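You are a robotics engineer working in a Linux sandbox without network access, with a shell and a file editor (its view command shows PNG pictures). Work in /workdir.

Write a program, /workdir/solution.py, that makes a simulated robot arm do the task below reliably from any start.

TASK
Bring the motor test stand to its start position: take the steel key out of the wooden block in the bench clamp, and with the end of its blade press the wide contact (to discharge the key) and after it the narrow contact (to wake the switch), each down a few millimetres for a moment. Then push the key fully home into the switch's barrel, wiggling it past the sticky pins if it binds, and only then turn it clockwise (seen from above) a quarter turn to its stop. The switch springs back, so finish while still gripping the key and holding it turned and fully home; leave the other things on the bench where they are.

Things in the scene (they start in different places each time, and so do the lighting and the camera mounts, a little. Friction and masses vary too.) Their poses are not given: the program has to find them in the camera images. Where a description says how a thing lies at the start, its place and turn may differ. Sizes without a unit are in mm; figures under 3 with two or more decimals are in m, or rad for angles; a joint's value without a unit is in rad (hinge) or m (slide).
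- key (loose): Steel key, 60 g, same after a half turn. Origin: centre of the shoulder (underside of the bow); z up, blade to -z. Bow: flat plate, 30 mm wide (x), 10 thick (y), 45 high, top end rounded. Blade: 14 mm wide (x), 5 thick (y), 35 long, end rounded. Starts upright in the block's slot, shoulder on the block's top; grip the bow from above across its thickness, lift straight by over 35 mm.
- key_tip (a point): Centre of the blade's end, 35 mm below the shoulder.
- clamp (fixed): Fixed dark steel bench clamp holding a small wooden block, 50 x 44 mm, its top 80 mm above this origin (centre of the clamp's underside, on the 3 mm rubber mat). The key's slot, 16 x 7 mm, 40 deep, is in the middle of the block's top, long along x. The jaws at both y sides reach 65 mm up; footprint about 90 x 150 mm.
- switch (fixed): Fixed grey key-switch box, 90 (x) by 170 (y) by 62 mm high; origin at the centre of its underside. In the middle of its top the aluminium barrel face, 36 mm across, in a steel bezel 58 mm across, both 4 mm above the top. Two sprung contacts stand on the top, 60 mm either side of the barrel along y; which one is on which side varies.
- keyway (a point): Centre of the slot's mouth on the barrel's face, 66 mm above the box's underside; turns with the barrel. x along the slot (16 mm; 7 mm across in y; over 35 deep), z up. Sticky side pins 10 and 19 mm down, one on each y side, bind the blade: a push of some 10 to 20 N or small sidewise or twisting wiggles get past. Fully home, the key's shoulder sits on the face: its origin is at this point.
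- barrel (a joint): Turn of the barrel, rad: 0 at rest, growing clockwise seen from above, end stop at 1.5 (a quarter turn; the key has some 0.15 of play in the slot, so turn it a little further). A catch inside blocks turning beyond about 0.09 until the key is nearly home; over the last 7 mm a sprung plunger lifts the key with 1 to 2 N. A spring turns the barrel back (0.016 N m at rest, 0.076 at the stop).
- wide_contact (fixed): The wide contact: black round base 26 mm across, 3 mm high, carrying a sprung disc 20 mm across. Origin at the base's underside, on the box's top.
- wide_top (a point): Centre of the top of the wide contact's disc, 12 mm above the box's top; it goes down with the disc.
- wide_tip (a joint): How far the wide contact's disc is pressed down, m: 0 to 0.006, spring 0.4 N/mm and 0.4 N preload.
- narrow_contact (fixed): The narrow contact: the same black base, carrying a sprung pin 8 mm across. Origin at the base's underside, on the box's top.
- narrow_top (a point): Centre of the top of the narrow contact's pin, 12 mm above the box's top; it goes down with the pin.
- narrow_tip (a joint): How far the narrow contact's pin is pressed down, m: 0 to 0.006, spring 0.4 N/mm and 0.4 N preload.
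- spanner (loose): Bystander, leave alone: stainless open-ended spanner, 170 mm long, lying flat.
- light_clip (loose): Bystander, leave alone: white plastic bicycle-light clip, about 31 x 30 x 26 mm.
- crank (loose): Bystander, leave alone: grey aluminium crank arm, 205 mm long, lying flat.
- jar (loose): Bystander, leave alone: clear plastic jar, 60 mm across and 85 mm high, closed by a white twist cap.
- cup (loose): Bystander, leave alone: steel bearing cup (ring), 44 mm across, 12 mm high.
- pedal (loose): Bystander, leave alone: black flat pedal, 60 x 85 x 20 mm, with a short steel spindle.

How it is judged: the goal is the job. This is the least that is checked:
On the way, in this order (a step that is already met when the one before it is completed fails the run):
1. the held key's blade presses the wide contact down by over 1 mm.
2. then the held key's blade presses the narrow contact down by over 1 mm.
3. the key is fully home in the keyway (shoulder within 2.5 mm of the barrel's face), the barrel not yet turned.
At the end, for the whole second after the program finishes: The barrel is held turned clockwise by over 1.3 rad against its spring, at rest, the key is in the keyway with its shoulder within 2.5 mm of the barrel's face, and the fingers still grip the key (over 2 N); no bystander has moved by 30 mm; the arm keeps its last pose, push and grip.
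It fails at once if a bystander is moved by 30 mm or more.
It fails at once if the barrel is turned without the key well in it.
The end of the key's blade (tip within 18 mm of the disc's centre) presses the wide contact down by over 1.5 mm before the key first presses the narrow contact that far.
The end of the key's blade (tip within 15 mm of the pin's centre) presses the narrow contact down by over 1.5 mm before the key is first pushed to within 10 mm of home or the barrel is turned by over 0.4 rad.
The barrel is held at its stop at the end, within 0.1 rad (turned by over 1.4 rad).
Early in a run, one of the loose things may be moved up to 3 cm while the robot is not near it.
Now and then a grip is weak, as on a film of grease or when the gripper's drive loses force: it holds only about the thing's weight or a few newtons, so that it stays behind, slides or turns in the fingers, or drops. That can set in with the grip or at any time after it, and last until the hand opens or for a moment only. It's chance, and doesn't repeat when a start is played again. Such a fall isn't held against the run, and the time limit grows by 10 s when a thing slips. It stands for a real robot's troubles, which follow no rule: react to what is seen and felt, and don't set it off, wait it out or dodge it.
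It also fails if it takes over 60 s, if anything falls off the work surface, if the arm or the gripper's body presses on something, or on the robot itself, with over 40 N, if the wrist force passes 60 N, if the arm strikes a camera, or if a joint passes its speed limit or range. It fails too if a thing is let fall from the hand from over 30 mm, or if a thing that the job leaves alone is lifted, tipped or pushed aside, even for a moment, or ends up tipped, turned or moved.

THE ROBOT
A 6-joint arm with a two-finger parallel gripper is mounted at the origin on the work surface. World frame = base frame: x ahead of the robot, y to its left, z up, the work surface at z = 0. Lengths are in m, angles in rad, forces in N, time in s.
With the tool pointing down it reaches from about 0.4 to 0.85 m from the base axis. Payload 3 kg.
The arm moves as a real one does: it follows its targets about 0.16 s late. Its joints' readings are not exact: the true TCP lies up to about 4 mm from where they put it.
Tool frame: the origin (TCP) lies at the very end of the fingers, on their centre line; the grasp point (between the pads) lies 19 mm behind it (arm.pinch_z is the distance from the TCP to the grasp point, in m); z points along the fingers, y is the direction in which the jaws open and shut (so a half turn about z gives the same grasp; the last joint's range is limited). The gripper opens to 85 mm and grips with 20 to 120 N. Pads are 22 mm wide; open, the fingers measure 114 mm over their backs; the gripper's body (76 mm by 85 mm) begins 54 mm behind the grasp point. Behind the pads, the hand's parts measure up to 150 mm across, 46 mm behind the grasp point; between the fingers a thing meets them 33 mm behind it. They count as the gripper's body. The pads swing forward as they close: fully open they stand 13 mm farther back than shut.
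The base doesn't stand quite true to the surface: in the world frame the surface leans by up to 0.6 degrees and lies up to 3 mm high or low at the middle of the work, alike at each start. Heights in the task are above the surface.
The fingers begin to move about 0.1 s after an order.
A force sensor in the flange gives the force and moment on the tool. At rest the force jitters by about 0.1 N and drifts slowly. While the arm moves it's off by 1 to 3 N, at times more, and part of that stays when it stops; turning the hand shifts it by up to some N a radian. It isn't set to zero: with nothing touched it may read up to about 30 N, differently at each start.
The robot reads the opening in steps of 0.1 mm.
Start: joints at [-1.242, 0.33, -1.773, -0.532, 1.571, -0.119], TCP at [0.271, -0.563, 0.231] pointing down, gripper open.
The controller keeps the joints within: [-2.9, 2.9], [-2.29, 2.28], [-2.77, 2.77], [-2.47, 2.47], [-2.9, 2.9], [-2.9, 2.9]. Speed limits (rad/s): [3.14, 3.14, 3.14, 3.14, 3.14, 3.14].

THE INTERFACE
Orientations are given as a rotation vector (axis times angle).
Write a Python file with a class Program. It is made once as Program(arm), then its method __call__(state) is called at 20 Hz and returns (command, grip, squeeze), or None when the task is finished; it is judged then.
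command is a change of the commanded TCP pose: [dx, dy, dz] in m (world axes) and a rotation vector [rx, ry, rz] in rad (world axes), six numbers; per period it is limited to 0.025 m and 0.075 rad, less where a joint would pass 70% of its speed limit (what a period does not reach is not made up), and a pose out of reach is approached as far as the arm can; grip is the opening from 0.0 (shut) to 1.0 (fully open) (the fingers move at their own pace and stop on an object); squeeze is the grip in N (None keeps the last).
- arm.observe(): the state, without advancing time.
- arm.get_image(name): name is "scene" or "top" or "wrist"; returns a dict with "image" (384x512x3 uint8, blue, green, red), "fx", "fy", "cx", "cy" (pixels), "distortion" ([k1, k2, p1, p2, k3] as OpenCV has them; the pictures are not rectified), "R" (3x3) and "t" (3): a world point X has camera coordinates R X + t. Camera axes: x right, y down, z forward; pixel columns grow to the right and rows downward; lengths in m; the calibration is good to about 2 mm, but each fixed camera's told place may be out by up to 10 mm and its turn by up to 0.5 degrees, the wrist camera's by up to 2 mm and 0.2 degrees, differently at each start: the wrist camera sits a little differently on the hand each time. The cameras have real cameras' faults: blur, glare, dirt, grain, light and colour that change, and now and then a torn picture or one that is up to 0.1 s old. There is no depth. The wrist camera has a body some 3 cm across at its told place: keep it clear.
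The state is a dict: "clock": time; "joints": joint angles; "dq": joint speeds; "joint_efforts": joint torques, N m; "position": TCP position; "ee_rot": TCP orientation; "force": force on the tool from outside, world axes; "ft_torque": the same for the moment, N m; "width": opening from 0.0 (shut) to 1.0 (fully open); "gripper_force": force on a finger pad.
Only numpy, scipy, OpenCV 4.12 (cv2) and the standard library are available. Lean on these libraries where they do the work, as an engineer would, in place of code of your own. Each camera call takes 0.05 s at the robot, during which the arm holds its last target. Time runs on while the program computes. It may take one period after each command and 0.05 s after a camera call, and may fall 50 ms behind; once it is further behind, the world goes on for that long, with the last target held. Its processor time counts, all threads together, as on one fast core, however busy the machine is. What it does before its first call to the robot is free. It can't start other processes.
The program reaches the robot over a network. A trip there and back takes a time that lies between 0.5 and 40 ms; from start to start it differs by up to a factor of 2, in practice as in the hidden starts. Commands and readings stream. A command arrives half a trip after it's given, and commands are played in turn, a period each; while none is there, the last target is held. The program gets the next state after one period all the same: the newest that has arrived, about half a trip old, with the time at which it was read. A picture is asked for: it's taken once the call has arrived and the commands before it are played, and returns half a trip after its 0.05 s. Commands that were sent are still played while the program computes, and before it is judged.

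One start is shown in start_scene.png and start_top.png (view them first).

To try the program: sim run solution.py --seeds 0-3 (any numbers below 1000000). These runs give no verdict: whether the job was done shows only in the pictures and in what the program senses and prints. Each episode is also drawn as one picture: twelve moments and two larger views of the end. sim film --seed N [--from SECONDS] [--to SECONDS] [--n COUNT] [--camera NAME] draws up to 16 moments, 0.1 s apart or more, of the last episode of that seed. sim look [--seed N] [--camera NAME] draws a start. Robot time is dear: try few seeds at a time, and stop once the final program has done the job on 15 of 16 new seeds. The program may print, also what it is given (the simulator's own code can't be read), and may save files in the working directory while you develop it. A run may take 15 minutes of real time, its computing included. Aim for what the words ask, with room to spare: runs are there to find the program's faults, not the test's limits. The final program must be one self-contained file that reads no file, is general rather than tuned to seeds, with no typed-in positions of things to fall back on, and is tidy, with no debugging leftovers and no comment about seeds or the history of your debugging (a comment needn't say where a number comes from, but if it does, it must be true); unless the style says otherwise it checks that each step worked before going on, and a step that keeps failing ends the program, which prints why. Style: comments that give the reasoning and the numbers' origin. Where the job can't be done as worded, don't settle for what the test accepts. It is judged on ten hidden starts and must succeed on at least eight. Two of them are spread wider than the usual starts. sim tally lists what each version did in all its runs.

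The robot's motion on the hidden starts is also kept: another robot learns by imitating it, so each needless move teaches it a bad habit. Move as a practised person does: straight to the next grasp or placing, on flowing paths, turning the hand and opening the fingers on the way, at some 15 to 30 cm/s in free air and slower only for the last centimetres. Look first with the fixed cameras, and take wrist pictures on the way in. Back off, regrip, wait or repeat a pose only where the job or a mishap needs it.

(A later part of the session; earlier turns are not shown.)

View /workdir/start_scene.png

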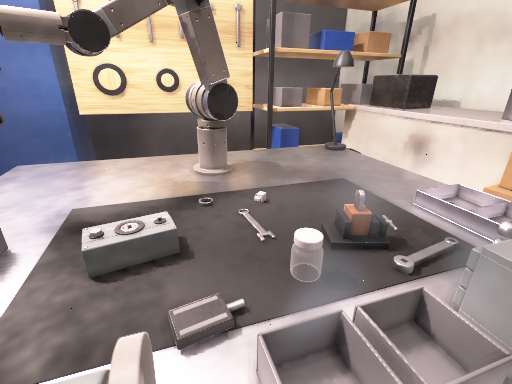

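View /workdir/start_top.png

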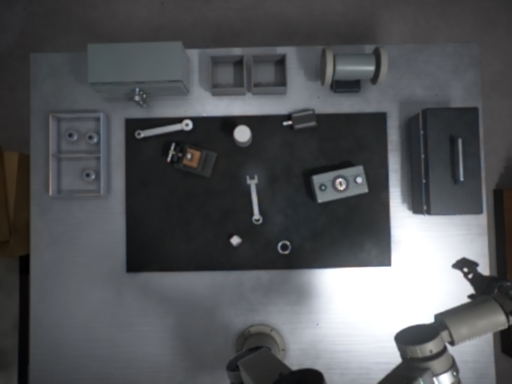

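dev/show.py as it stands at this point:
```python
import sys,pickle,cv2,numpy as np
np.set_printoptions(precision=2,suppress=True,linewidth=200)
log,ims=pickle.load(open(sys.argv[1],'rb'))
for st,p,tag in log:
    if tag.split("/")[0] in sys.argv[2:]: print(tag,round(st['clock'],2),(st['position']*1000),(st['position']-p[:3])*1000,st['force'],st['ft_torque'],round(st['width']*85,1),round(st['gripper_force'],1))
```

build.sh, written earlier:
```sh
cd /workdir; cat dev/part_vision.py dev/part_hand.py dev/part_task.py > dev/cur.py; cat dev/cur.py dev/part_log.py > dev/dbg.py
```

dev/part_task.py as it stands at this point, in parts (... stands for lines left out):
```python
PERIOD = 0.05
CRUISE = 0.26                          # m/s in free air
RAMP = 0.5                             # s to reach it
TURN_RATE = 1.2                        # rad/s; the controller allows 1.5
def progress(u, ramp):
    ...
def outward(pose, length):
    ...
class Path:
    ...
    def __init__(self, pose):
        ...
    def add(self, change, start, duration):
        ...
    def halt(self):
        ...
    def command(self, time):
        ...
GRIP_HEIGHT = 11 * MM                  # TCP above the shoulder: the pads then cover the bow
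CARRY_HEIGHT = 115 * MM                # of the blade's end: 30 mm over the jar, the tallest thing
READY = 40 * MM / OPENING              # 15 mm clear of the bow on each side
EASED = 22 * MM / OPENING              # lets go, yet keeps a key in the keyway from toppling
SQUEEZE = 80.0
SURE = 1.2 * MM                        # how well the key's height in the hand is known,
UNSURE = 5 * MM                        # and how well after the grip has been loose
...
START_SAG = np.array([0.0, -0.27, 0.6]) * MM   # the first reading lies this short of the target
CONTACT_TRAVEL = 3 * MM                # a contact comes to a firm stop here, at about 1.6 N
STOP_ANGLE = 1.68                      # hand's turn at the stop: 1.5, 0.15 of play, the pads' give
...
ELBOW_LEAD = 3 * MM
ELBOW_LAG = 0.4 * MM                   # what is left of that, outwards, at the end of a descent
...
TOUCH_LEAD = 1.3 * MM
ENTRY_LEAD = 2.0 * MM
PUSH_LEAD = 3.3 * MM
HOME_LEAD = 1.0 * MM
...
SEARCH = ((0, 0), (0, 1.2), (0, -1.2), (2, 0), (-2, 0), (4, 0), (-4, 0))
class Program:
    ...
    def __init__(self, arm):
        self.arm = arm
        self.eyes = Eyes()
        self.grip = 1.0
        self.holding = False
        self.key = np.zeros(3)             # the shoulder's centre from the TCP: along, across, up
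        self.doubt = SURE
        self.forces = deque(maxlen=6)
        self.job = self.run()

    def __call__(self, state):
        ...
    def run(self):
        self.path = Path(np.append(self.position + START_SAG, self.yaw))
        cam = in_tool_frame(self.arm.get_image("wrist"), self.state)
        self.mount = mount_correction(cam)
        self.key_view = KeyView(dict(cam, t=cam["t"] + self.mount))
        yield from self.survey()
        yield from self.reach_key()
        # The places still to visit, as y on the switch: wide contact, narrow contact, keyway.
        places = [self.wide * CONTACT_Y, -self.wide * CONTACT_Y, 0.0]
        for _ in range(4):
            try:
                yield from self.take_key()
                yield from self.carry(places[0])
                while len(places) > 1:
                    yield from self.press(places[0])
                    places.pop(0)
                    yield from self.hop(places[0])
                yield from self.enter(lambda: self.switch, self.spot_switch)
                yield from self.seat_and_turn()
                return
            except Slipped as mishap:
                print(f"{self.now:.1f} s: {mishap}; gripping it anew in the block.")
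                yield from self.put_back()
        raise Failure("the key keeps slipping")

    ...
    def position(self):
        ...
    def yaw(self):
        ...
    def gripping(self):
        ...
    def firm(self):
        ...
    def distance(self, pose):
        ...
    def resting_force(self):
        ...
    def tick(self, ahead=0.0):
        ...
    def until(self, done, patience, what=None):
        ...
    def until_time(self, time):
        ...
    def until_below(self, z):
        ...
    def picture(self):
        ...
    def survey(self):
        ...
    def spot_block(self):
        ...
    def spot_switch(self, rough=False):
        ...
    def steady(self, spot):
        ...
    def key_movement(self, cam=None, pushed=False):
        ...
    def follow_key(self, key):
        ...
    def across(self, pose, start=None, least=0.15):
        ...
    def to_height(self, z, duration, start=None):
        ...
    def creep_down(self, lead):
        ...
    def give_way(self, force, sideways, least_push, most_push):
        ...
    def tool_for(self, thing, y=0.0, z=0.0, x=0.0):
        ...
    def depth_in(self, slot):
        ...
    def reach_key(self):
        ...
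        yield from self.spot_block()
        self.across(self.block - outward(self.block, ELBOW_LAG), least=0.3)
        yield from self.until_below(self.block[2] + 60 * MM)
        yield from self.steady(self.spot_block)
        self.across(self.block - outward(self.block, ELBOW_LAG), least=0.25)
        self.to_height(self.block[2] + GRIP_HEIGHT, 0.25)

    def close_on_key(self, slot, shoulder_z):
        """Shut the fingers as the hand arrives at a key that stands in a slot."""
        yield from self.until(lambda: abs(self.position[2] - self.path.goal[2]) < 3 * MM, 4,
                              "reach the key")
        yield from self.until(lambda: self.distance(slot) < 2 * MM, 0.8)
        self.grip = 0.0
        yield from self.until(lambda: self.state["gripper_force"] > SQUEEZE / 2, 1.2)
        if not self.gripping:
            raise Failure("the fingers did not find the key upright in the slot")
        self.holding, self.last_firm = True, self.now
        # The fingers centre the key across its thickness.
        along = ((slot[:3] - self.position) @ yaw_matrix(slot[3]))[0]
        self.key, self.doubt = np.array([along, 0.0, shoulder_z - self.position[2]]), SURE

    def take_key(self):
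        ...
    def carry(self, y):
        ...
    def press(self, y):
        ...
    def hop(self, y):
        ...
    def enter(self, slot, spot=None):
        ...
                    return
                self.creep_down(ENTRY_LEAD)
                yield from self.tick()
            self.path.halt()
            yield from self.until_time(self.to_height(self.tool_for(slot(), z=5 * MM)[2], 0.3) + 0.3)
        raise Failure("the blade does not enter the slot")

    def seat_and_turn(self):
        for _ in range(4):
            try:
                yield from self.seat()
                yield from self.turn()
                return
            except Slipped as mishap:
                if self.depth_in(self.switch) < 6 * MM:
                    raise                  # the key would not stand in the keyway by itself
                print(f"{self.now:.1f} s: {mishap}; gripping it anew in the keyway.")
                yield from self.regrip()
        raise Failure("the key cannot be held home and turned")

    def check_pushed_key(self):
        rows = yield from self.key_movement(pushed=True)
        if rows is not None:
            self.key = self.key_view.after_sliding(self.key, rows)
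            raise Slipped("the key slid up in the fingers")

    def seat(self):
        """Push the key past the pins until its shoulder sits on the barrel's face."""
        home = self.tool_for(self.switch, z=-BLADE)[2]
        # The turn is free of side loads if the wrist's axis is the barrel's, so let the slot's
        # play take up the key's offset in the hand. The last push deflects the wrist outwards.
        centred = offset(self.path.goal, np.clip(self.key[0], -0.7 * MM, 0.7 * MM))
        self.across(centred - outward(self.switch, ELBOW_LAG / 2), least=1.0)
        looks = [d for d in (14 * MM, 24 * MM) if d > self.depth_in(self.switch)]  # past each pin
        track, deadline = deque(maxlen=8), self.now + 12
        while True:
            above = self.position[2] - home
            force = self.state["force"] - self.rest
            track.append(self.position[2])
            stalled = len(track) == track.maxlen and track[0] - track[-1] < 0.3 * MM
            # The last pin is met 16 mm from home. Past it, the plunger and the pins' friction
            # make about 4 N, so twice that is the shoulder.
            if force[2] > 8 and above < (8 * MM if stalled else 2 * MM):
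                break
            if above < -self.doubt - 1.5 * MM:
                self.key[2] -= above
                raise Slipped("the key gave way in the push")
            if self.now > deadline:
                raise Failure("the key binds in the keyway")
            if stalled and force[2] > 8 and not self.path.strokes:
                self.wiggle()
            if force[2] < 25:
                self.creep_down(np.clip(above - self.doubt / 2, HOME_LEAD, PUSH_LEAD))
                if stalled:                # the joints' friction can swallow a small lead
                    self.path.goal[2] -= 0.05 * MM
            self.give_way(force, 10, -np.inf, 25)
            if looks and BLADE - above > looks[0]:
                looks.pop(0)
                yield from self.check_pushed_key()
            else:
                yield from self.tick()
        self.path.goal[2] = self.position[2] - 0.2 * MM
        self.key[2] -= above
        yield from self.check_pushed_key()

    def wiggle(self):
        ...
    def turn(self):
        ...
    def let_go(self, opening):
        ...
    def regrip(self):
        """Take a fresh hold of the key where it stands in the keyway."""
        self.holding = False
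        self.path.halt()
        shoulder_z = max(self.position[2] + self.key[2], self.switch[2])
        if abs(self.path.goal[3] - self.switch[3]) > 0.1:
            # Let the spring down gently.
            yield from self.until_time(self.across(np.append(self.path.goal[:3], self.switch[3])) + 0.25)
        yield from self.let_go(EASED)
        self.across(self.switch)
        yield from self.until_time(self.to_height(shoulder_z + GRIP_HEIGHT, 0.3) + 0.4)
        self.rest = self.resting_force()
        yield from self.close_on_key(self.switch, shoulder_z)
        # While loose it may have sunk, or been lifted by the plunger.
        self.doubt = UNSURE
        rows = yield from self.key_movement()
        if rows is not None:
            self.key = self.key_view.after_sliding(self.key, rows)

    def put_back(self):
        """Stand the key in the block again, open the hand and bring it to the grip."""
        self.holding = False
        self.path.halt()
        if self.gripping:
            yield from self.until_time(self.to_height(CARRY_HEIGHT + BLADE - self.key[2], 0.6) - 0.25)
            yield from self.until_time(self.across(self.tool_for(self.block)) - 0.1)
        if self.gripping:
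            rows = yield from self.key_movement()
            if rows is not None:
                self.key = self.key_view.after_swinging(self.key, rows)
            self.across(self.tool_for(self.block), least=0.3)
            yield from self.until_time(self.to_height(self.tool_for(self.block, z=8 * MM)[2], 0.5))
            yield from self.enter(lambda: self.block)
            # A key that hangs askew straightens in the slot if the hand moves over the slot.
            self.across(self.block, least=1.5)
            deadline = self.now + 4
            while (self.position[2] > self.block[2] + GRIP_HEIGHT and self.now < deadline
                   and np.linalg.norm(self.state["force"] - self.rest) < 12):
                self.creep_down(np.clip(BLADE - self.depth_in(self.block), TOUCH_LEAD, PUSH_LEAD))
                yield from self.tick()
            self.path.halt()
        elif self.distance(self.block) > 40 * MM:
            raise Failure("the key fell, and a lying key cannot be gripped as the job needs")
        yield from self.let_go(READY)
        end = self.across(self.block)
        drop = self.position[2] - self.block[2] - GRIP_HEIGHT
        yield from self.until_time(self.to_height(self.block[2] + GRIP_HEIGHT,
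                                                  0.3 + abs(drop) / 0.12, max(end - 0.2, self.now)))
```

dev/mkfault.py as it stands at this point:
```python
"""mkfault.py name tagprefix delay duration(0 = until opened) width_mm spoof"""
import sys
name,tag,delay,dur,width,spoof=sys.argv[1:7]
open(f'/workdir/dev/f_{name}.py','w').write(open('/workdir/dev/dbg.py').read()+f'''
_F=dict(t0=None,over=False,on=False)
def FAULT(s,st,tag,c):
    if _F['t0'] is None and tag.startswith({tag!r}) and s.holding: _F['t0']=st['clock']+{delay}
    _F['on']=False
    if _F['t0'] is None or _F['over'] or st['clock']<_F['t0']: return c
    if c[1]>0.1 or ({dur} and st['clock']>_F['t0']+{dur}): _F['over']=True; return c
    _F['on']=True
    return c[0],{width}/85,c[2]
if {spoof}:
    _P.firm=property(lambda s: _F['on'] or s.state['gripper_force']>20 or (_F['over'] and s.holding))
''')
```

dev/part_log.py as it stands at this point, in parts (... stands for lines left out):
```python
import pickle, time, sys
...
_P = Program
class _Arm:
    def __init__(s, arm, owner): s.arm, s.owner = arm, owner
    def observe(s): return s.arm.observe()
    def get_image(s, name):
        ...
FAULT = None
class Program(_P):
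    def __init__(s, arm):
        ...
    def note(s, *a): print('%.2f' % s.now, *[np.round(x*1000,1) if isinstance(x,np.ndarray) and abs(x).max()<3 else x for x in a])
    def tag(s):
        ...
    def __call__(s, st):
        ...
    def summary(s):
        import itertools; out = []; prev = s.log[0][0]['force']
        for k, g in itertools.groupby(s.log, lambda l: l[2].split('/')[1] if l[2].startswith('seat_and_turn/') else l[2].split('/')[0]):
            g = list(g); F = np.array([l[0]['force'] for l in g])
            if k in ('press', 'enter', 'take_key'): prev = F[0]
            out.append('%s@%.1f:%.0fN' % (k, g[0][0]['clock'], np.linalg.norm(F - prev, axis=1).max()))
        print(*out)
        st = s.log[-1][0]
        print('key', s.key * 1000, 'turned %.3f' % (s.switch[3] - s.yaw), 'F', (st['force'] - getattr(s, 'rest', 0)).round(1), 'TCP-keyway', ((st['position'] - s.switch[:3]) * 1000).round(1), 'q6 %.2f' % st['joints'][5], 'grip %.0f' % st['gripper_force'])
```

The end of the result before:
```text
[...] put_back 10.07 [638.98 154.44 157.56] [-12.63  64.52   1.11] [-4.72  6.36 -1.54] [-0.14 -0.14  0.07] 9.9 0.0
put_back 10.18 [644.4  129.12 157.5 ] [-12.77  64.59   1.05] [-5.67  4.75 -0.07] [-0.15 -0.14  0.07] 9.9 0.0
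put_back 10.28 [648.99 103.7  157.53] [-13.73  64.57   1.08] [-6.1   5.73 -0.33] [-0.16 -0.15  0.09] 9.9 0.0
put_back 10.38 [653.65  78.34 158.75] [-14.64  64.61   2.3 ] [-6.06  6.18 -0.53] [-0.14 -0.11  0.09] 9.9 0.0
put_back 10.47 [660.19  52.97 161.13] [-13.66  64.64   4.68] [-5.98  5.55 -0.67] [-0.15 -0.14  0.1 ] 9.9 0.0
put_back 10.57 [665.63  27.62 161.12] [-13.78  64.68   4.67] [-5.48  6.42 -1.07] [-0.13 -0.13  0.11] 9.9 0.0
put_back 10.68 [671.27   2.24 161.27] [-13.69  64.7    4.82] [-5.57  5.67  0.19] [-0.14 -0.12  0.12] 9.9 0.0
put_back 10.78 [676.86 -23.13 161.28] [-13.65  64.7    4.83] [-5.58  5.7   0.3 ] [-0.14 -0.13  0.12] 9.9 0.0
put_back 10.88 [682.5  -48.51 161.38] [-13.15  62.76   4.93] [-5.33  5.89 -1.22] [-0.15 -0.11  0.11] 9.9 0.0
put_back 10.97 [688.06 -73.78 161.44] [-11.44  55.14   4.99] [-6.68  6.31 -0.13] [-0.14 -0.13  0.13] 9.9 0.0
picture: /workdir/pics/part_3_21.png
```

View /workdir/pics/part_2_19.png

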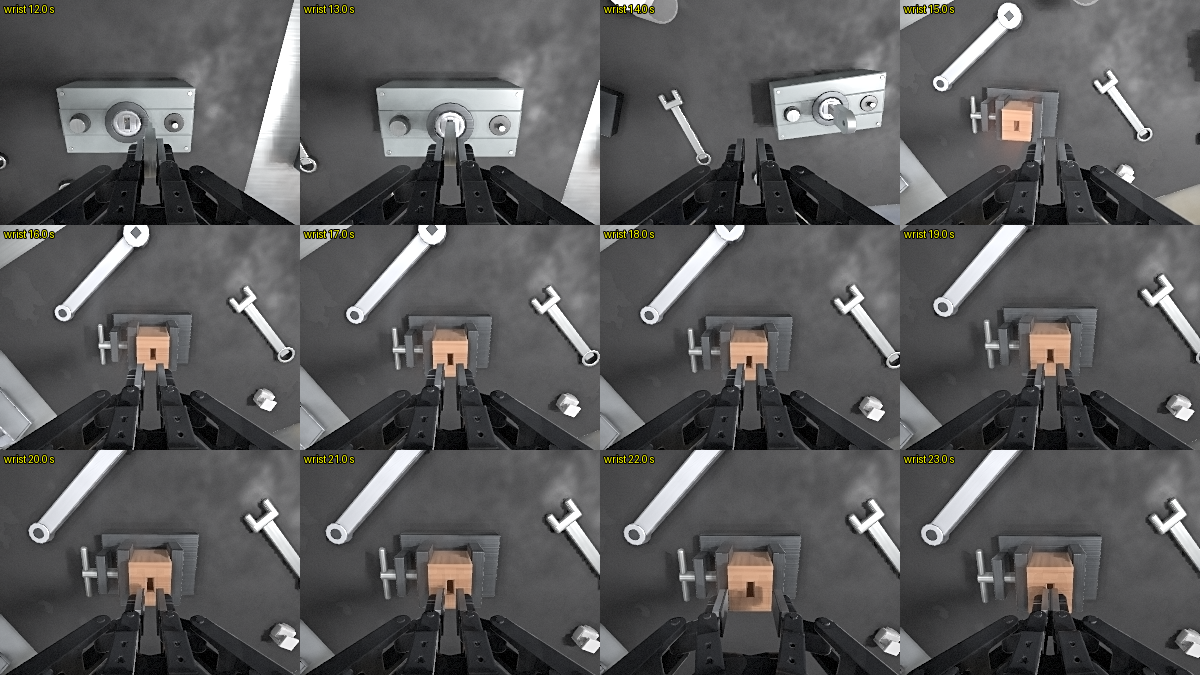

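```bash
cd /workdir; python3 - <<'E'
import pickle,cv2,numpy as np
E
sim film --seed 19 --from 13.2 --to 14.2 --n 4 --camera wrist; sim film --seed 19 --from 17 --to 18 --n 1 --camera scene
```

```text
picture: /workdir/pics/part_4_19.png
picture: /workdir/pics/part_5_19.png
```

View /workdir/pics/part_4_19.png

View /workdir/pics/part_5_19.png

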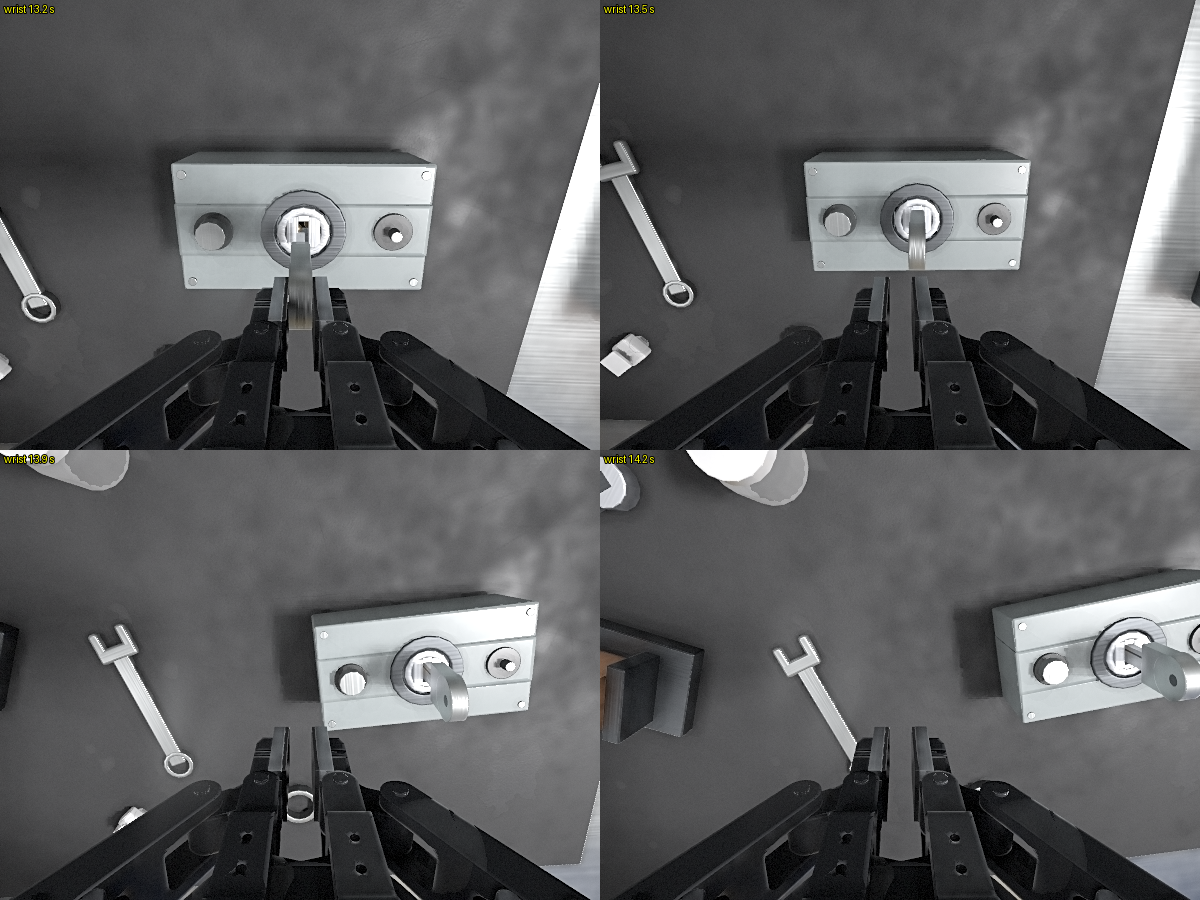

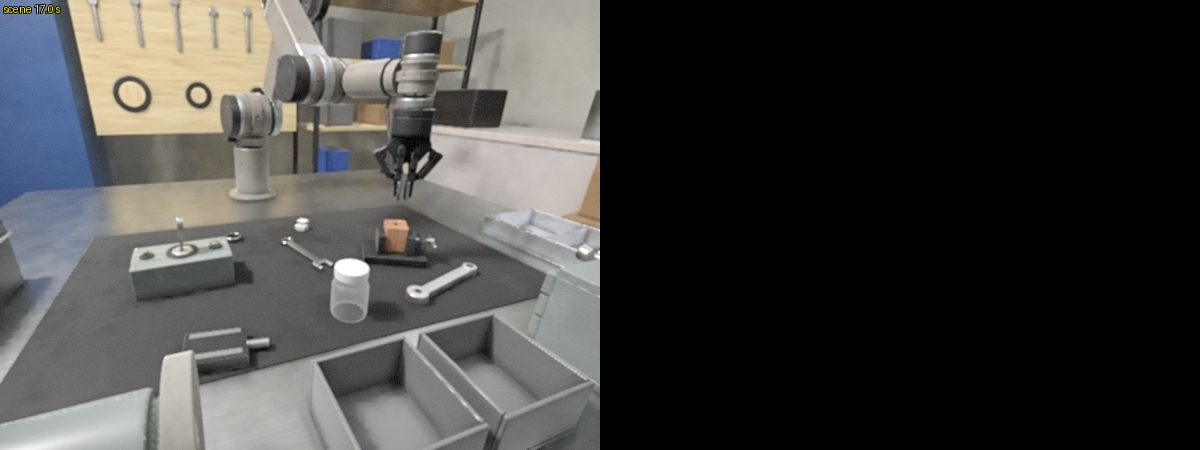

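```bash
cd /workdir; python3 dev/show.py data/r_9644496.pkl reach_key take_key | awk '$2>2.4 && $2<5.1' | cut -c1-200;  python3 dev/show.py data/r_9644496.pkl press hop enter| awk '$2>8.6 && $2<12.5' | awk 'NR%2==0'| cut -c1-200
```

```text
reach_key 2.44 [ 447.03 -114.9   180.34] [-22.67 -59.88  10.12] [ 6.92 -2.4   2.02] [-0.05 -0.04  0.16] 40.0 0.0
reach_key 2.49 [ 450.61 -102.35  177.66] [-23.83 -59.44   8.89] [ 7.11 -3.08  2.2 ] [-0.08 -0.06  0.15] 40.0 0.0
reach_key 2.54 [453.87 -89.74 174.7 ] [-25.31 -58.93   7.39] [ 5.91 -3.27  0.45] [-0.05 -0.01  0.15] 40.0 0.0
reach_key 2.59 [458.14 -77.59 172.81] [-25.74 -58.79   6.94] [ 6.23 -3.52  2.56] [-0.07 -0.04  0.14] 40.0 0.0
reach_key 2.64 [462.9  -65.62 171.44] [-25.47 -58.27   6.95] [ 6.36 -4.06  1.71] [-0.07 -0.06  0.16] 40.0 0.0
reach_key/spot_block 2.69 [467.64 -53.63 170.04] [-28.24 -65.45   7.85] [ 6.61 -3.32  2.38] [-0.08 -0.04  0.17] 40.0 0.0
reach_key 2.74 [472.39 -41.69 168.67] [-27.64 -64.35   7.77] [ 6.65 -2.84  3.17] [-0.07 -0.04  0.16] 40.0 0.0
reach_key 2.88 [485.48  -8.68 164.89] [-15.93 -36.37   4.47] [ 7.41 -1.51  2.36] [ 0.03 -0.09  0.15] 40.0 0.0
reach_key 2.92 [488.7    0.06 163.81] [-13.23 -32.4    3.7 ] [ 7.31 -2.85  2.32] [-0.05 -0.03  0.16] 40.0 0.0
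reach_key 2.98 [491.46   7.58 162.84] [-10.31 -29.61   3.22] [ 6.35 -3.74  2.77] [-0.06 -0.05  0.17] 40.0 0.0
reach_key 3.02 [494.09  14.7  162.1 ] [ -7.14 -26.94   3.42] [ 6.6  -4.08  2.06] [-0.07 -0.03  0.17] 40.0 0.0
reach_key 3.08 [496.44  21.07 161.52] [ -4.23 -24.28   4.55] [ 6.61 -4.27  2.59] [-0.07 -0.04  0.14] 40.0 0.0
reach_key/spot_block 3.12 [498.24  26.85 161.02] [ -1.88 -22.06  10.27] [ 6.32 -3.99  3.03] [-0.08 -0.06  0.16] 40.0 0.0
reach_key/until_below 3.17 [499.27  32.16 160.31] [ -0.83 -16.91  17.54] [ 6.14 -3.64  1.54] [-0.06 -0.06  0.16] 40.0 0.0
reach_key/until_below 3.31 [501.35  43.56 156.65] [ 1.28 -5.42 19.59] [ 6.4  -3.42  2.16] [-0.04 -0.04  0.15] 40.0 0.0
reach_key/until_below 3.36 [502.23  45.91 155.32] [ 2.2  -2.92 24.37] [ 5.96 -3.16  2.6 ] [-0.06 -0.01  0.16] 40.0 0.0
reach_key/until_below 3.41 [503.26  47.28 153.22] [ 3.27 -1.39 28.5 ] [ 7.06 -4.02  3.73] [-0.07 -0.07  0.17] 40.0 0.0
reach_key/until_below 3.46 [503.39  48.07 148.95] [ 3.41 -0.52 30.44] [ 6.49 -4.12  2.18] [-0.06 -0.02  0.15] 40.0 0.0
reach_key/until_below 3.51 [503.32  48.42 143.72] [ 3.34 -0.15 31.21] [ 5.76 -3.88  1.77] [-0.05 -0.03  0.13] 40.0 0.0
reach_key/steady/spot_block 3.56 [503.24  48.54 138.01] [ 3.27 -0.03 35.83] [ 6.41 -3.85  2.41] [-0.08 -0.03  0.16] 40.0 0.0
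take_key/close_on_key 3.61 [503.24  48.6  132.1 ] [ 3.2   0.05 35.85] [ 6.53 -4.51  2.1 ] [-0.08 -0.04  0.17] 40.0 0.0
take_key/close_on_key 3.74 [503.28  48.57 114.93] [ 2.85  0.2  20.64] [ 6.86 -4.04  1.85] [-0.09 -0.04  0.16] 40.0 0.0
take_key/close_on_key 3.79 [503.07  48.59 110.15] [ 2.05  0.48 16.78] [ 6.21 -3.46  2.05] [-0.07 -0.01  0.15] 40.0 0.0
take_key/close_on_key 3.84 [503.1   48.6  106.22] [ 1.7   0.68 13.2 ] [ 5.12 -4.45  2.64] [-0.08 -0.01  0.14] 40.0 0.0
take_key/close_on_key 3.89 [503.22  48.56 102.63] [1.75 0.67 9.77] [ 5.77 -3.94  1.89] [-0.07 -0.02  0.15] 40.0 0.0
take_key/close_on_key 3.94 [503.    48.57  99.45] [1.53 0.68 6.6 ] [ 6.79 -4.3   2.08] [-0.07 -0.03  0.15] 40.0 0.0
take_key/close_on_key 3.99 [502.78  48.61  97.13] [1.31 0.72 4.28] [ 6.73 -3.49  1.32] [-0.06 -0.05  0.17] 40.0 0.0
take_key/close_on_key 4.04 [502.63  48.63  95.58] [1.16 0.74 2.72] [ 6.39 -3.52  1.39] [-0.07 -0.05  0.16] 40.0 0.0
take_key/close_on_key 4.09 [502.48  48.63  94.62] [1.01 0.73 1.77] [ 6.3  -3.84  1.53] [-0.07 -0.05  0.16] 40.0 0.0
take_key/close_on_key 4.14 [502.29  48.62  93.99] [0.82 0.73 1.14] [ 6.6  -3.92  1.83] [-0.08 -0.05  0.17] 40.0 0.0
take_key/close_on_key 4.19 [502.18  48.65  93.68] [0.71 0.75 0.83] [ 6.62 -4.09  1.81] [-0.07 -0.04  0.18] 38.6 0.0
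take_key/close_on_key 4.24 [502.05  48.66  93.46] [0.58 0.76 0.61] [ 6.72 -4.03  1.63] [-0.08 -0.05  0.15] 31.7 0.0
take_key/close_on_key 4.29 [501.92  48.66  93.29] [0.45 0.76 0.44] [ 6.64 -3.93  2.02] [-0.09 -0.05  0.16] 24.3 0.0
take_key/close_on_key 4.34 [501.82  48.65  93.16] [0.35 0.76 0.31] [ 6.84 -3.96  2.13] [-0.07 -0.04  0.16] 16.8 0.0
take_key/close_on_key 4.39 [501.77  48.68  93.13] [0.3  0.79 0.28] [ 5.73 -2.78  6.81] [0.15 0.   0.17] 9.5 21.3
take_key 4.44 [501.91  48.66  93.27] [0.44 0.77 0.34] [ 6.99 -4.02  3.98] [-0.03 -0.09  0.15] 8.7 79.1
take_key 4.49 [501.89  48.64  93.25] [ 0.28  0.73 -0.21] [ 6.89 -3.78  3.67] [-0.06 -0.05  0.18] 8.7 79.0
take_key 4.54 [501.89  48.67  93.25] [-1.27  0.61 -1.58] [ 6.86 -3.91  3.55] [-0.04 -0.06  0.16] 8.7 79.1
take_key 4.59 [501.88  48.66  93.25] [-2.53  0.48 -4.09] [ 6.75 -3.83  3.66] [-0.04 -0.06  0.18] 8.7 79.1
take_key 4.64 [501.92  48.65  93.26] [-2.54  0.47 -7.89] [ 6.88 -3.93  3.73] [-0.05 -0.06  0.17] 8.7 79.1
take_key 4.69 [501.93  48.62  93.29] [ -2.53   0.44 -12.96] [ 6.73 -3.88  3.71] [-0.06 -0.05  0.16] 8.7 79.1
take_key 4.74 [501.78  48.66  93.16] [ -2.67   0.48 -19.34] [10.83 -4.08 23.61] [-0.09 -0.91  0.16] 8.7 81.9
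take_key 4.79 [501.02  48.7   93.27] [ -3.44   0.52 -26.32] [ 8.05 -3.78  5.56] [-0.11 -0.28  0.17] 8.7 79.5
take_key 4.84 [500.39  48.4   94.74] [ -4.01   0.22 -32.39] [ 14.85 -10.34  -1.31] [-1.06 -1.88  0.15] 8.7 78.4
take_key 4.89 [500.61  48.47  98.57] [ -3.46   0.33 -36.11] [11.34 -5.27 -1.11] [-0.5  -1.3   0.17] 8.7 78.4
take_key 4.94 [500.68  48.46 103.52] [ -2.7    0.38 -38.25] [10.16 -5.25 -0.11] [-0.46 -1.04  0.15] 8.7 78.4
hop/steady/spot_switch 8.7 [ 479.49 -154.5   128.88] [ 11.66 -22.81   3.41] [ 5.23 -6.93  0.7 ] [-0.03 -0.05  0.08] 8.5 83.7
press/until_below 8.88 [ 470.4  -137.7   127.09] [ 3.46 -6.68  3.97] [ 4.78 -7.8   1.37] [-0.07 -0.04  0.1 ] 8.5 83.7
press/until_below 8.97 [ 468.3  -134.04  125.55] [ 1.01 -3.24  3.56] [ 5.64 -8.23  0.93] [-0.1  -0.06  0.1 ] 8.5 83.7
press/until_below 9.07 [ 467.92 -132.49  125.52] [ 0.63 -1.69  3.82] [ 5.7  -7.89  1.14] [-0.12 -0.07  0.11] 8.5 83.7
press/until_below 9.18 [ 468.28 -131.82  125.64] [ 0.99 -1.02  3.94] [ 5.32 -7.78  1.16] [-0.11 -0.06  0.1 ] 8.5 83.7
press 9.28 [ 468.01 -131.38  124.23] [ 0.72 -0.58  2.53] [ 5.78 -7.5   1.99] [-0.14 -0.09  0.09] 8.5 83.8
press 9.38 [ 467.8  -131.12  123.21] [ 0.51 -0.32  1.51] [ 6.03 -8.29  3.05] [-0.17 -0.11  0.1 ] 8.5 83.9
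press 9.47 [ 467.64 -130.96  122.58] [ 0.35 -0.16  1.3 ] [ 6.32 -8.04  3.07] [-0.18 -0.13  0.1 ] 8.5 83.9
press 9.57 [ 467.53 -130.89  122.17] [ 0.25 -0.09  1.3 ] [ 6.33 -7.92  3.19] [-0.17 -0.13  0.11] 8.5 84.0
press 9.68 [ 467.64 -130.89  121.89] [ 0.35 -0.09  1.3 ] [ 4.7  -7.24  8.23] [0.04 0.27 0.1 ] 8.5 85.0
hop 9.78 [ 467.89 -131.04  121.78] [ 0.6  -0.24  0.03] [ 4.44 -7.53 11.6 ] [-0.03  0.29  0.08] 8.5 85.5
hop 9.88 [ 468.08 -131.1   121.77] [ 0.24 -0.1  -5.2 ] [ 4.73 -8.15 11.86] [-0.16  0.17  0.11] 8.5 85.5
hop 9.97 [ 468.07 -131.11  121.76] [ -1.55   0.65 -10.44] [ 5.58 -8.48 12.21] [-0.3  -0.1   0.09] 8.5 85.5
hop 10.07 [ 466.39 -130.33  122.01] [ -5.34   4.49 -11.34] [ 6.3  -8.15  3.21] [-0.22 -0.2   0.1 ] 8.5 84.5
hop 10.18 [ 466.11 -130.22  125.05] [-10.44  13.39  -8.3 ] [ 5.12 -7.51  0.61] [-0.1  -0.05  0.1 ] 8.5 84.2
hop 10.28 [ 469.88 -131.92  129.29] [-14.19  25.41  -4.07] [ 5.81 -7.78  0.8 ] [-0.1  -0.05  0.09] 8.5 84.2
hop 10.38 [ 476.08 -138.03  134.31] [-15.67  33.3    1.  ] [ 6.09 -7.9   2.75] [-0.08 -0.07  0.1 ] 8.5 84.1
hop 10.47 [ 482.95 -150.07  135.68] [-13.97  30.74   4.08] [ 5.34 -8.    1.2 ] [-0.09 -0.06  0.09] 8.5 84.1
enter/until_below 10.57 [ 490.01 -163.11  135.68] [-7.17 20.73 13.48] [ 6.01 -7.97  1.88] [-0.13 -0.06  0.1 ] 8.5 84.1
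enter/until_below 10.76 [ 496.38 -179.09  128.7 ] [0.6  4.55 9.46] [ 5.92 -8.42  2.2 ] [-0.18 -0.1   0.08] 8.5 84.1
enter/until_below 10.86 [ 496.8  -181.96  124.24] [1.19 1.66 5.3 ] [ 5.48 -7.76  1.22] [-0.11 -0.08  0.09] 8.5 84.1
enter 10.96 [ 498.36 -184.1   122.84] [ 2.8  -0.48  3.9 ] [ 5.53 -7.86  0.92] [-0.15 -0.06  0.09] 8.5 84.1
enter 11.14 [ 497.23 -184.23  120.44] [ 1.91 -0.62  1.62] [ 5.36 -7.92  1.24] [-0.14 -0.06  0.09] 8.5 84.1
enter 11.24 [ 496.53 -184.    119.79] [ 1.21 -0.39  1.07] [ 5.5  -7.95  1.59] [-0.13 -0.06  0.08] 8.5 84.1
enter 11.34 [ 496.01 -183.83  119.34] [ 0.69 -0.22  0.63] [ 5.58 -7.69  1.71] [-0.14 -0.06  0.1 ] 8.5 84.1
enter 11.44 [ 495.71 -183.73  119.04] [ 0.4  -0.12  2.  ] [ 5.71 -8.03  1.39] [-0.12 -0.08  0.1 ] 8.5 84.1
enter 11.54 [ 495.58 -183.69  118.55] [ 0.26 -0.07  2.  ] [ 5.8  -8.09  1.56] [-0.13 -0.06  0.09] 8.5 84.1
enter 11.64 [ 495.48 -183.62  117.54] [ 0.16 -0.    2.  ] [ 5.57 -7.36  1.45] [-0.12 -0.07  0.09] 8.5 84.1
enter 11.74 [ 495.42 -183.62  116.77] [ 0.1  -0.01  2.  ] [ 6.12 -7.6   1.61] [-0.12 -0.06  0.11] 8.5 84.1
enter 11.84 [ 495.38 -183.59  115.87] [0.06 0.02 2.  ] [ 5.57 -7.66  1.18] [-0.13 -0.08  0.09] 8.5 84.1
enter 11.94 [ 495.39 -183.62  115.05] [ 0.07 -0.01  2.  ] [ 5.36 -7.62  1.23] [-0.13 -0.07  0.1 ] 8.5 84.1
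enter 12.04 [ 495.36 -183.61  114.19] [0.04 0.01 2.  ] [ 5.38 -8.06  1.32] [-0.11 -0.06  0.09] 8.5 84.1
enter 12.14 [ 495.37 -183.58  113.34] [0.05 0.03 2.  ] [ 5.67 -8.13  1.13] [-0.13 -0.06  0.1 ] 8.5 84.1
enter 12.24 [ 495.36 -183.58  112.48] [0.04 0.03 2.  ] [ 5.37 -7.98  1.41] [-0.13 -0.08  0.1 ] 8.5 84.1
```

```bash
cd /workdir; python3 - <<'E'
p='dev/part_task.py'; s=open(p).read()
def rep(a,b,n=1):
    global s
    assert s.count(a)==n,(a,s.count(a)); s=s.replace(a,b)
rep('''                yield from self.enter(lambda: self.switch, self.spot_switch)
                yield from self.seat_and_turn()
''','''                yield from self.insert_and_turn()
''')
a=s.index('    def seat_and_turn'); b=s.index('    def seat(self')
s=s[:a]+'''    def insert_and_turn(self):
        for attempt in range(5):
            try:
                if attempt == 0:
                    yield from self.enter(lambda: self.switch, self.spot_switch)
                yield from self.seat()
                yield from self.turn()
                return
            except Slipped as mishap:
                self.holding = False
                self.path.halt()
                if self.gripping:
                    yield from self.note_sliding()
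                if self.depth_in(self.switch) < 7 * MM or self.distance(self.switch) > 4 * MM:
                    raise                  # the key would not stand in the keyway by itself
                print(f"{self.now:.1f} s: {mishap}; gripping it anew in the keyway.")
                yield from self.regrip()
        raise Failure("the key cannot be held home and turned")

    def note_sliding(self, pushed=False):
        """Whether the key, standing in the keyway, has slid in the fingers; if so, note how far."""
        rows = yield from self.key_movement(pushed=pushed)
        if rows is not None:
            self.key = self.key_view.after_sliding(self.key, rows)
        return rows is not None

    def check_pushed_key(self):
        if (yield from self.note_sliding(pushed=True)):
            raise Slipped("the key slid up in the fingers")

'''+s[b:]
rep('''        self.holding = False
        self.path.halt()
        shoulder_z''','''        shoulder_z''')
rep('''        rows = yield from self.key_movement()
        if rows is not None:
            self.key = self.key_view.after_sliding(self.key, rows)

    def put_back''','''        yield from self.note_sliding()

    def put_back''')
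open(p,'w').write(s)
E
sh dev/build.sh
cat > dev/mkfault.py <<'E'
"""mkfault.py name tagprefix delay duration(0 = until opened) width_mm spoof"""
import sys
name,tag,delay,dur,width,spoof=sys.argv[1:7]
open(f'/workdir/dev/f_{name}.py','w').write(open('/workdir/dev/dbg.py').read()+f'''
_F=dict(t0=None,over=False,on=False,n=0,w={width})
def FAULT(s,st,tag,c):
    if _F['t0'] is None and tag.startswith({tag!r}) and s.holding: _F['t0']=st['clock']+{delay}
    _F['on']=False
    if _F['t0'] is None or _F['over'] or st['clock']<_F['t0']: return c
    _F['n']=_F['n']+1 if st['gripper_force']<0.05 else 0
    if c[1]>0.1 or _F['n']>3 or ({dur} and st['clock']>_F['t0']+{dur}): _F['over']=True; print('injection over',st['clock']); return c
    _F['on']=True
    return c[0],_F['w']/85,c[2]
if {spoof}:
    _P.firm=property(lambda s: _F['on'] or s.state['gripper_force']>20 or (_F['over'] and s.holding))
''')
E
sed -i "s/seat_and_turn/insert_and_turn/" dev/part_log.py; sh dev/build.sh
python3 dev/mkfault.py b insert_and_turn/seat 0.0 0 9.97 1;  python3 dev/mkfault.py d hop 0.6 0 9.93 1;  i=23; for f in b d; do sim run dev/f_$f.py --seeds $i | grep -v drawn; i=$((i+1)); done
```

```text
seed 23: ran (24.68 s)
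  peaks (forces smoothed over 0.04 s; joint_speed as a share of its limit): {'wrist_N': 19.73, 'joint_speed': 0.41}
  printed:
    /workdir/data/r_14503650.pkl
    14.3 s: the key slid up in the fingers; gripping it anew in the keyway.
    injection over 14.2083
    17.1 s: the key slid up in the fingers; gripping it anew in the keyway.
    Done at 23.4 s: the key is home and held at the barrel's stop.
    reach_key@0.0:5N take_key@3.4:13N carry@4.7:5N press@6.7:8N hop@7.3:17N press@8.5:2N hop@9.6:9N enter@10.5:2N seat@12.3:7N note_sliding@14.1:5N regrip@14.2:2N seat@15.6:6N note_sliding@16.8:6N regrip@17.0:7N seat@18.5:13N turn@20.4:20N @23.3:11N
    key [  0.2308   0.     -17.7266] turned 1.731 F [-4.2 -0.1 10. ] TCP-keyway [ 0.3  0.1 17.7] q6 2.10 grip 82
1 run
seed 24: ran (33.96 s)
  peaks (forces smoothed over 0.04 s; joint_speed as a share of its limit): {'wrist_N': 24.95, 'joint_speed': 0.21}
  printed:
    /workdir/data/r_4452870.pkl
    16.6 s: the key slid up in the fingers; gripping it anew in the keyway.
    injection over 16.5333
    19.2 s: the key slid up in the fingers; gripping it anew in the keyway.
    Stopped at 32.6 s: the key binds in the keyway.
    reach_key@0.0:4N take_key@4.4:13N carry@5.8:4N press@8.8:7N hop@10.1:12N press@11.2:5N hop@12.1:6N enter@13.0:3N seat@14.7:7N note_sliding@16.4:3N regrip@16.5:3N seat@17.9:2N note_sliding@19.0:2N regrip@19.2:2N seat@20.5:26N @32.6:10N
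    key [  0.5198   0.     -10.3864] turned 0.000 F [-7.   5.6  0.8] TCP-keyway [-0.5 -0.1 22.1] q6 -0.14 grip 80
1 run
```

```bash
cd /workdir; python3 dev/show.py data/r_4452870.pkl insert_and_turn | awk '$2>14.5 && $2<24' | awk 'NR%2==0'| cut -c16-200; sim film --seed 24 --from 15 --to 22.7 --n 12 --camera wrist
```

```text
/enter 14.59 [ 587.44 -265.75  111.02] [-0.02  0.04  2.  ] [-1.21 -3.29  3.05] [0.06 0.15 0.1 ] 9.9 1.0
/seat 14.69 [ 587.48 -265.76  110.27] [0.03 0.03 3.3 ] [-1.23 -2.74  3.2 ] [0.06 0.15 0.1 ] 9.9 1.0
/seat 14.79 [ 587.48 -265.78  109.34] [0.03 0.02 3.3 ] [-1.64 -2.87  3.36] [0.04 0.16 0.11] 9.9 1.0
/seat 14.89 [ 587.5  -265.75  107.85] [0.06 0.04 3.3 ] [-0.94 -2.99  3.5 ] [0.05 0.14 0.11] 9.9 1.0
/seat 14.99 [ 587.47 -265.81  106.5 ] [ 0.05 -0.03  3.3 ] [-1.06 -3.15  3.33] [0.05 0.11 0.1 ] 9.9 1.0
/seat 15.09 [ 587.52 -265.8   105.14] [ 0.13 -0.03  3.3 ] [-1.04 -3.54  4.76] [-0.1   0.22  0.08] 9.9 1.6
/seat 15.19 [ 587.67 -265.96  104.05] [ 0.3 -0.2  3.3] [-3.88 -5.66  7.77] [-0.59  0.89  0.1 ] 9.9 6.7
/seat 15.29 [ 587.58 -265.95  102.69] [ 0.24 -0.2   3.3 ] [-4.6  -7.62  6.74] [-1.03  0.93  0.09] 9.9 9.8
/seat 15.39 [ 587.48 -265.89  101.33] [ 0.16 -0.15  3.3 ] [-4.08 -8.6   5.09] [-1.15  0.74  0.1 ] 9.9 10.0
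/seat/check_pushed_key/note_sliding/key_movement 15.49 [ 587.41 -265.86   99.93] [ 0.1  -0.13  3.3 ] [-3.42 -8.27  4.33] [-1.18  0.66  0.11] 9.9 10.1
/seat 15.68 [ 587.38 -265.84   97.51] [ 0.07 -0.1   3.3 ] [-3.46 -8.51  4.08] [-1.2   0.63  0.12] 9.9 9.7
/seat 15.78 [ 587.39 -265.83   96.47] [ 0.08 -0.09  3.3 ] [-3.84 -8.21  6.06] [-1.06  0.65  0.12] 9.9 8.9
/seat 15.88 [ 587.69 -265.93   95.41] [ 0.38 -0.2   3.3 ] [-2.78 -4.79  9.1 ] [-0.28  0.39  0.13] 9.9 2.9
/seat 15.97 [ 587.41 -265.76   93.75] [ 0.1  -0.03  3.3 ] [-1.66 -4.57  6.34] [-0.18  0.21  0.11] 9.9 1.1
/seat 16.07 [ 587.37 -265.72   92.48] [0.06 0.01 3.3 ] [-2.07 -4.42  6.51] [-0.17  0.22  0.1 ] 9.9 1.1
/seat 16.18 [ 587.35 -265.72   91.02] [0.03 0.01 3.3 ] [-2.02 -4.79  6.22] [-0.19  0.21  0.13] 9.9 1.1
/seat/check_pushed_key/note_sliding/key_movement 16.27 [ 587.35 -265.74   89.65] [ 0.03 -0.01  2.63] [-1.83 -4.65  5.72] [-0.2   0.23  0.1 ] 9.9 1.1
/regrip/let_go 16.53 [ 587.32 -265.74   87.15] [ 0.01 -0.01  0.13] [-1.89 -4.5   5.8 ] [-0.19  0.21  0.11] 9.9 1.1
/regrip/let_go 16.72 [ 587.34 -265.72   87.  ] [ 0.03  0.01 -0.02] [-2.02 -4.7   5.71] [-0.21  0.22  0.11] 9.9 1.0
/regrip/let_go 16.82 [ 587.24 -265.58   86.78] [-0.07  0.15 -0.24] [-1.36 -3.03  3.61] [0.03 0.1  0.09] 18.3 0.0
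/regrip 16.92 [ 587.22 -265.63   86.78] [-0.38  0.23 -1.51] [-1.47 -3.3   3.49] [0.02 0.11 0.11] 22.0 0.0
/regrip 17.02 [ 587.22 -265.59   86.77] [-0.46  0.3  -5.47] [-1.44 -3.08  3.55] [0.04 0.1  0.11] 22.0 0.0
/regrip 17.12 [ 587.21 -265.62   86.77] [-0.46  0.28 -6.74] [-1.3  -3.15  3.76] [0.02 0.11 0.1 ] 22.0 0.0
/regrip 17.22 [ 586.7  -265.29   86.7 ] [-0.98  0.6  -6.8 ] [-1.31 -3.11  3.27] [0.01 0.11 0.12] 22.0 0.0
/regrip 17.32 [ 586.06 -264.93   88.26] [-1.62  0.97 -5.24] [-2.07 -3.31  3.63] [0.01 0.1  0.12] 22.0 0.0
/regrip 17.42 [ 585.99 -264.87   89.78] [-1.68  1.02 -3.73] [-1.7  -3.91  3.33] [0.02 0.1  0.12] 22.0 0.0
/regrip 17.52 [ 586.01 -264.89   90.67] [-1.67  1.   -2.84] [-1.35 -3.58  3.51] [0.02 0.11 0.12] 22.0 0.0
/regrip/close_on_key 17.62 [ 586.52 -265.18   91.67] [-1.16  0.72 -1.84] [-1.5  -3.23  2.97] [0.01 0.07 0.1 ] 22.0 0.0
/regrip/close_on_key 17.72 [ 587.09 -265.57   92.57] [-0.59  0.33 -0.94] [-1.65 -3.42  3.44] [0.01 0.13 0.1 ] 20.6 0.1
/regrip/note_sliding/key_movement 17.82 [ 587.36 -265.77   93.01] [-0.32  0.13 -0.5 ] [-2.44 -4.84  3.66] [-0.38  0.32  0.11] 8.9 80.3
/seat 18.0 [ 587.48 -265.78   93.16] [-0.2   0.12  3.36] [-2.79 -4.87  3.09] [-0.35  0.4   0.11] 8.9 80.4
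/seat 18.1 [ 587.5  -265.84   93.23] [-0.18  0.06  3.43] [-2.35 -5.3   2.96] [-0.45  0.34  0.1 ] 9.8 9.8
/seat 18.2 [ 587.49 -265.83   93.21] [-0.2   0.08  3.41] [-2.05 -4.24  3.07] [-0.24  0.2   0.1 ] 9.9 2.3
/seat 18.3 [ 588.11 -266.17   93.4 ] [ 0.39 -0.26  3.65] [-1.3  -3.8   3.74] [-0.14  0.16  0.09] 9.9 1.5
/seat 18.4 [ 588.13 -266.17   92.24] [ 0.38 -0.25  3.3 ] [-1.7  -4.04  3.32] [-0.16  0.17  0.09] 9.9 1.5
/seat 18.5 [ 588.09 -266.15   91.26] [ 0.32 -0.22  3.3 ] [-1.61 -4.28  3.92] [-0.21  0.23  0.1 ] 9.9 2.2
/seat 18.6 [ 588.16 -266.21   90.24] [ 0.37 -0.27  3.3 ] [-1.35 -3.9   3.91] [-0.23  0.21  0.09] 9.9 2.2
/seat 18.7 [ 588.23 -266.26   89.1 ] [ 0.43 -0.31  3.3 ] [-1.04 -4.41  4.06] [-0.24  0.22  0.11] 9.9 2.2
/seat 18.8 [ 588.37 -266.33   88.06] [ 0.56 -0.38  3.3 ] [-1.22 -4.55  4.01] [-0.26  0.22  0.12] 9.9 2.2
/seat/check_pushed_key/note_sliding/key_movement 18.9 [ 588.51 -266.44   87.02] [ 0.7  -0.49  2.82] [-1.51 -4.77  4.27] [-0.23  0.23  0.1 ] 9.9 2.2
/regrip/let_go 19.16 [ 588.77 -266.56   85.28] [ 0.96 -0.61  1.08] [-1.81 -4.24  4.34] [-0.2   0.22  0.1 ] 9.9 2.2
/regrip/let_go 19.34 [ 588.81 -266.55   85.18] [ 1.   -0.6   0.98] [-1.84 -4.28  4.3 ] [-0.19  0.23  0.11] 9.9 2.2
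/regrip/let_go 19.44 [ 588.82 -266.56   85.21] [ 1.   -0.61  1.01] [-0.64 -3.36  4.82] [0.01 0.06 0.11] 18.3 0.0
/regrip 19.54 [ 588.15 -266.18   84.51] [ 0.44 -0.28 -2.22] [-1.48 -3.11  3.89] [0.02 0.15 0.1 ] 22.0 0.0
/regrip 19.64 [ 587.98 -266.1    84.32] [  0.3  -0.2 -10.3] [-1.04 -3.33  4.19] [0.04 0.11 0.1 ] 22.0 0.0
/regrip 19.74 [ 587.98 -266.08   84.4 ] [  0.31  -0.19 -12.74] [-1.28 -3.32  2.55] [0.04 0.12 0.11] 22.0 0.0
/regrip 19.84 [ 586.99 -265.48   87.82] [-0.68  0.42 -9.33] [-2.28 -3.53  2.86] [0.03 0.1  0.11] 22.0 0.0
/regrip 19.94 [ 586.4  -265.11   91.88] [-1.28  0.79 -5.27] [-2.03 -3.26  3.85] [0.02 0.11 0.11] 22.0 0.0
/regrip 20.04 [ 586.24 -265.     93.82] [-1.44  0.89 -3.33] [-1.3  -3.39  3.26] [0.02 0.1  0.12] 22.0 0.0
/regrip 20.14 [ 586.15 -265.01   94.66] [-1.53  0.89 -2.49] [-1.22 -3.12  3.26] [0.01 0.09 0.1 ] 22.0 0.0
/regrip/close_on_key 20.24 [ 586.12 -264.96   95.03] [-1.56  0.93 -2.12] [-1.56 -3.47  3.74] [0.01 0.12 0.11] 22.0 0.0
/regrip/close_on_key 20.34 [ 586.75 -265.35   95.87] [-0.93  0.55 -1.28] [-1.51 -3.75  3.63] [-0.   0.1  0.1] 20.6 0.1
/regrip/note_sliding/key_movement 20.44 [ 587.21 -265.66   96.53] [-0.46  0.24 -0.61] [-2.56 -4.68  3.1 ] [-0.36  0.3   0.11] 8.6 80.0
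/seat 20.62 [ 587.29 -265.69   96.58] [-0.39  0.21  3.3 ] [-4.13 -4.02  2.39] [-0.19  0.67  0.11] 8.6 80.1
/seat 20.73 [ 587.33 -265.71   96.66] [-0.36  0.19  3.37] [-4.07 -4.02  2.35] [-0.17  0.7   0.11] 8.6 80.1
/seat 20.82 [ 587.33 -265.73   96.65] [-0.39  0.19  3.36] [-4.01 -3.98  2.31] [-0.18  0.71  0.1 ] 8.6 80.1
/seat 20.93 [ 587.71 -265.95   96.53] [-0.05 -0.02  3.35] [-12.05   0.38   7.37] [0.85 2.54 0.12] 8.6 80.8
/seat 21.02 [ 587.72 -265.94   96.22] [-0.09  0.01  3.3 ] [-12.04   0.91   8.83] [1.02 2.55 0.12] 8.6 81.0
/seat 21.12 [ 587.81 -265.96   96.13] [-0.04  0.02  3.3 ] [-12.42   1.53   9.08] [1.15 2.62 0.1 ] 8.6 81.1
/seat 21.23 [ 587.78 -266.     95.92] [-0.1  0.   3.3] [-13.09   2.14  11.12] [1.32 2.78 0.11] 8.6 81.4
/seat 21.32 [ 587.8  -265.94   95.71] [-0.08  0.07  3.3 ] [-12.55   2.28   9.95] [1.31 2.63 0.12] 8.6 81.3
/seat 21.43 [ 587.75 -265.96   95.52] [-0.13  0.06  3.3 ] [-12.34   1.64  11.43] [1.21 2.44 0.11] 8.6 81.4
/seat 21.52 [ 587.73 -265.95   95.27] [-0.14  0.07  3.3 ] [-11.44   1.52   8.24] [1.2  2.4  0.11] 8.6 81.0
/seat 21.62 [ 587.82 -266.01   95.1 ] [-0.02  0.    3.3 ] [-13.54   2.59   9.83] [1.43 2.83 0.1 ] 8.6 81.2
/seat 21.73 [ 587.8  -265.96   94.78] [-0.01  0.06  3.3 ] [-13.55   2.4    8.69] [1.39 2.74 0.11] 8.6 81.0
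/seat 21.82 [ 587.82 -265.98   94.61] [0.05 0.03 3.3 ] [-13.58   2.89   8.84] [1.44 2.84 0.12] 8.6 81.0
/seat 21.93 [ 587.84 -266.     94.4 ] [0.11 0.02 3.3 ] [-13.93   3.18   8.33] [1.5  2.9  0.11] 8.6 80.9
/seat 22.02 [ 587.87 -265.97   94.17] [0.19 0.05 3.3 ] [-14.5    3.37   8.48] [1.54 3.02 0.09] 8.6 81.0
/seat 22.12 [ 587.91 -266.03   94.07] [ 0.28 -0.01  3.3 ] [-15.14   3.66   8.48] [1.66 3.21 0.1 ] 8.6 81.0
/seat 22.23 [ 587.93 -266.05   93.91] [ 0.37 -0.03  3.3 ] [-15.48   4.26   8.47] [1.72 3.32 0.1 ] 8.6 80.9
/seat 22.32 [ 587.95 -266.07   93.82] [ 0.46 -0.05  3.3 ] [-15.78   4.56   8.75] [1.77 3.45 0.1 ] 8.6 81.0
/seat 22.43 [ 588.   -266.07   93.73] [ 0.6  -0.05  3.3 ] [-17.11   5.46   8.75] [1.9  3.64 0.1 ] 8.6 81.0
/seat 22.52 [ 588.02 -266.1    93.68] [ 0.71 -0.09  3.3 ] [-17.15   5.48   8.4 ] [1.95 3.72 0.08] 8.6 80.9
/seat 22.62 [ 588.02 -266.1    93.63] [ 0.81 -0.09  3.36] [-17.84   5.91   8.57] [2.02 3.86 0.09] 8.6 80.9
/seat 22.73 [ 588.08 -266.12   93.65] [ 0.98 -0.11  3.48] [-18.31   6.12   8.19] [2.09 3.99 0.11] 8.6 80.9
/seat 22.82 [ 588.12 -266.12   93.66] [ 1.15 -0.1   3.59] [-19.19   6.5    8.06] [2.15 4.16 0.09] 8.6 80.9
/seat 22.93 [ 588.14 -266.17   93.64] [ 1.3  -0.15  3.68] [-20.03   6.7    8.1 ] [2.25 4.35 0.07] 8.6 80.8
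/seat 23.02 [ 588.19 -266.15   93.68] [ 1.51 -0.14  3.81] [-20.85   7.27   7.74] [2.33 4.52 0.09] 8.6 80.8
/seat 23.12 [ 588.19 -266.18   93.64] [ 1.67 -0.18  3.88] [-21.59   7.62   7.42] [2.39 4.71 0.09] 8.6 80.8
/seat 23.23 [ 588.27 -266.22   93.7 ] [ 1.91 -0.24  4.04] [-22.1    7.93   6.76] [2.47 4.86 0.08] 8.6 80.7
/seat 23.32 [ 588.31 -266.25   93.71] [ 2.13 -0.29  4.15] [-23.01   8.03   6.01] [2.56 5.04 0.08] 8.6 80.5
/seat 23.43 [ 588.35 -266.26   93.74] [ 2.37 -0.33  4.28] [-23.7    8.47   5.06] [2.63 5.18 0.1 ] 8.6 80.4
/seat 23.52 [ 588.27 -266.19   93.67] [ 2.48 -0.28  4.31] [-22.89   7.9    7.79] [2.47 5.02 0.1 ] 8.6 80.7
/seat 23.62 [ 588.24 -266.16   93.67] [ 2.64 -0.26  4.41] [-22.45   7.31   8.69] [2.37 4.88 0.1 ] 8.6 80.7
/seat 23.73 [ 588.18 -266.1    93.62] [ 2.74 -0.21  4.46] [-21.59   7.04   9.53] [2.27 4.76 0.09] 8.6 80.8
/seat 23.82 [ 588.14 -266.13   93.63] [ 2.86 -0.24  4.56] [-20.91   6.68   9.68] [2.19 4.56 0.09] 8.6 80.8
/seat 23.93 [ 588.06 -266.09   93.59] [ 2.92 -0.2   4.62] [-19.87   6.12   8.93] [2.06 4.31 0.09] 8.6 80.8
picture: /workdir/pics/part_6_24.png
```

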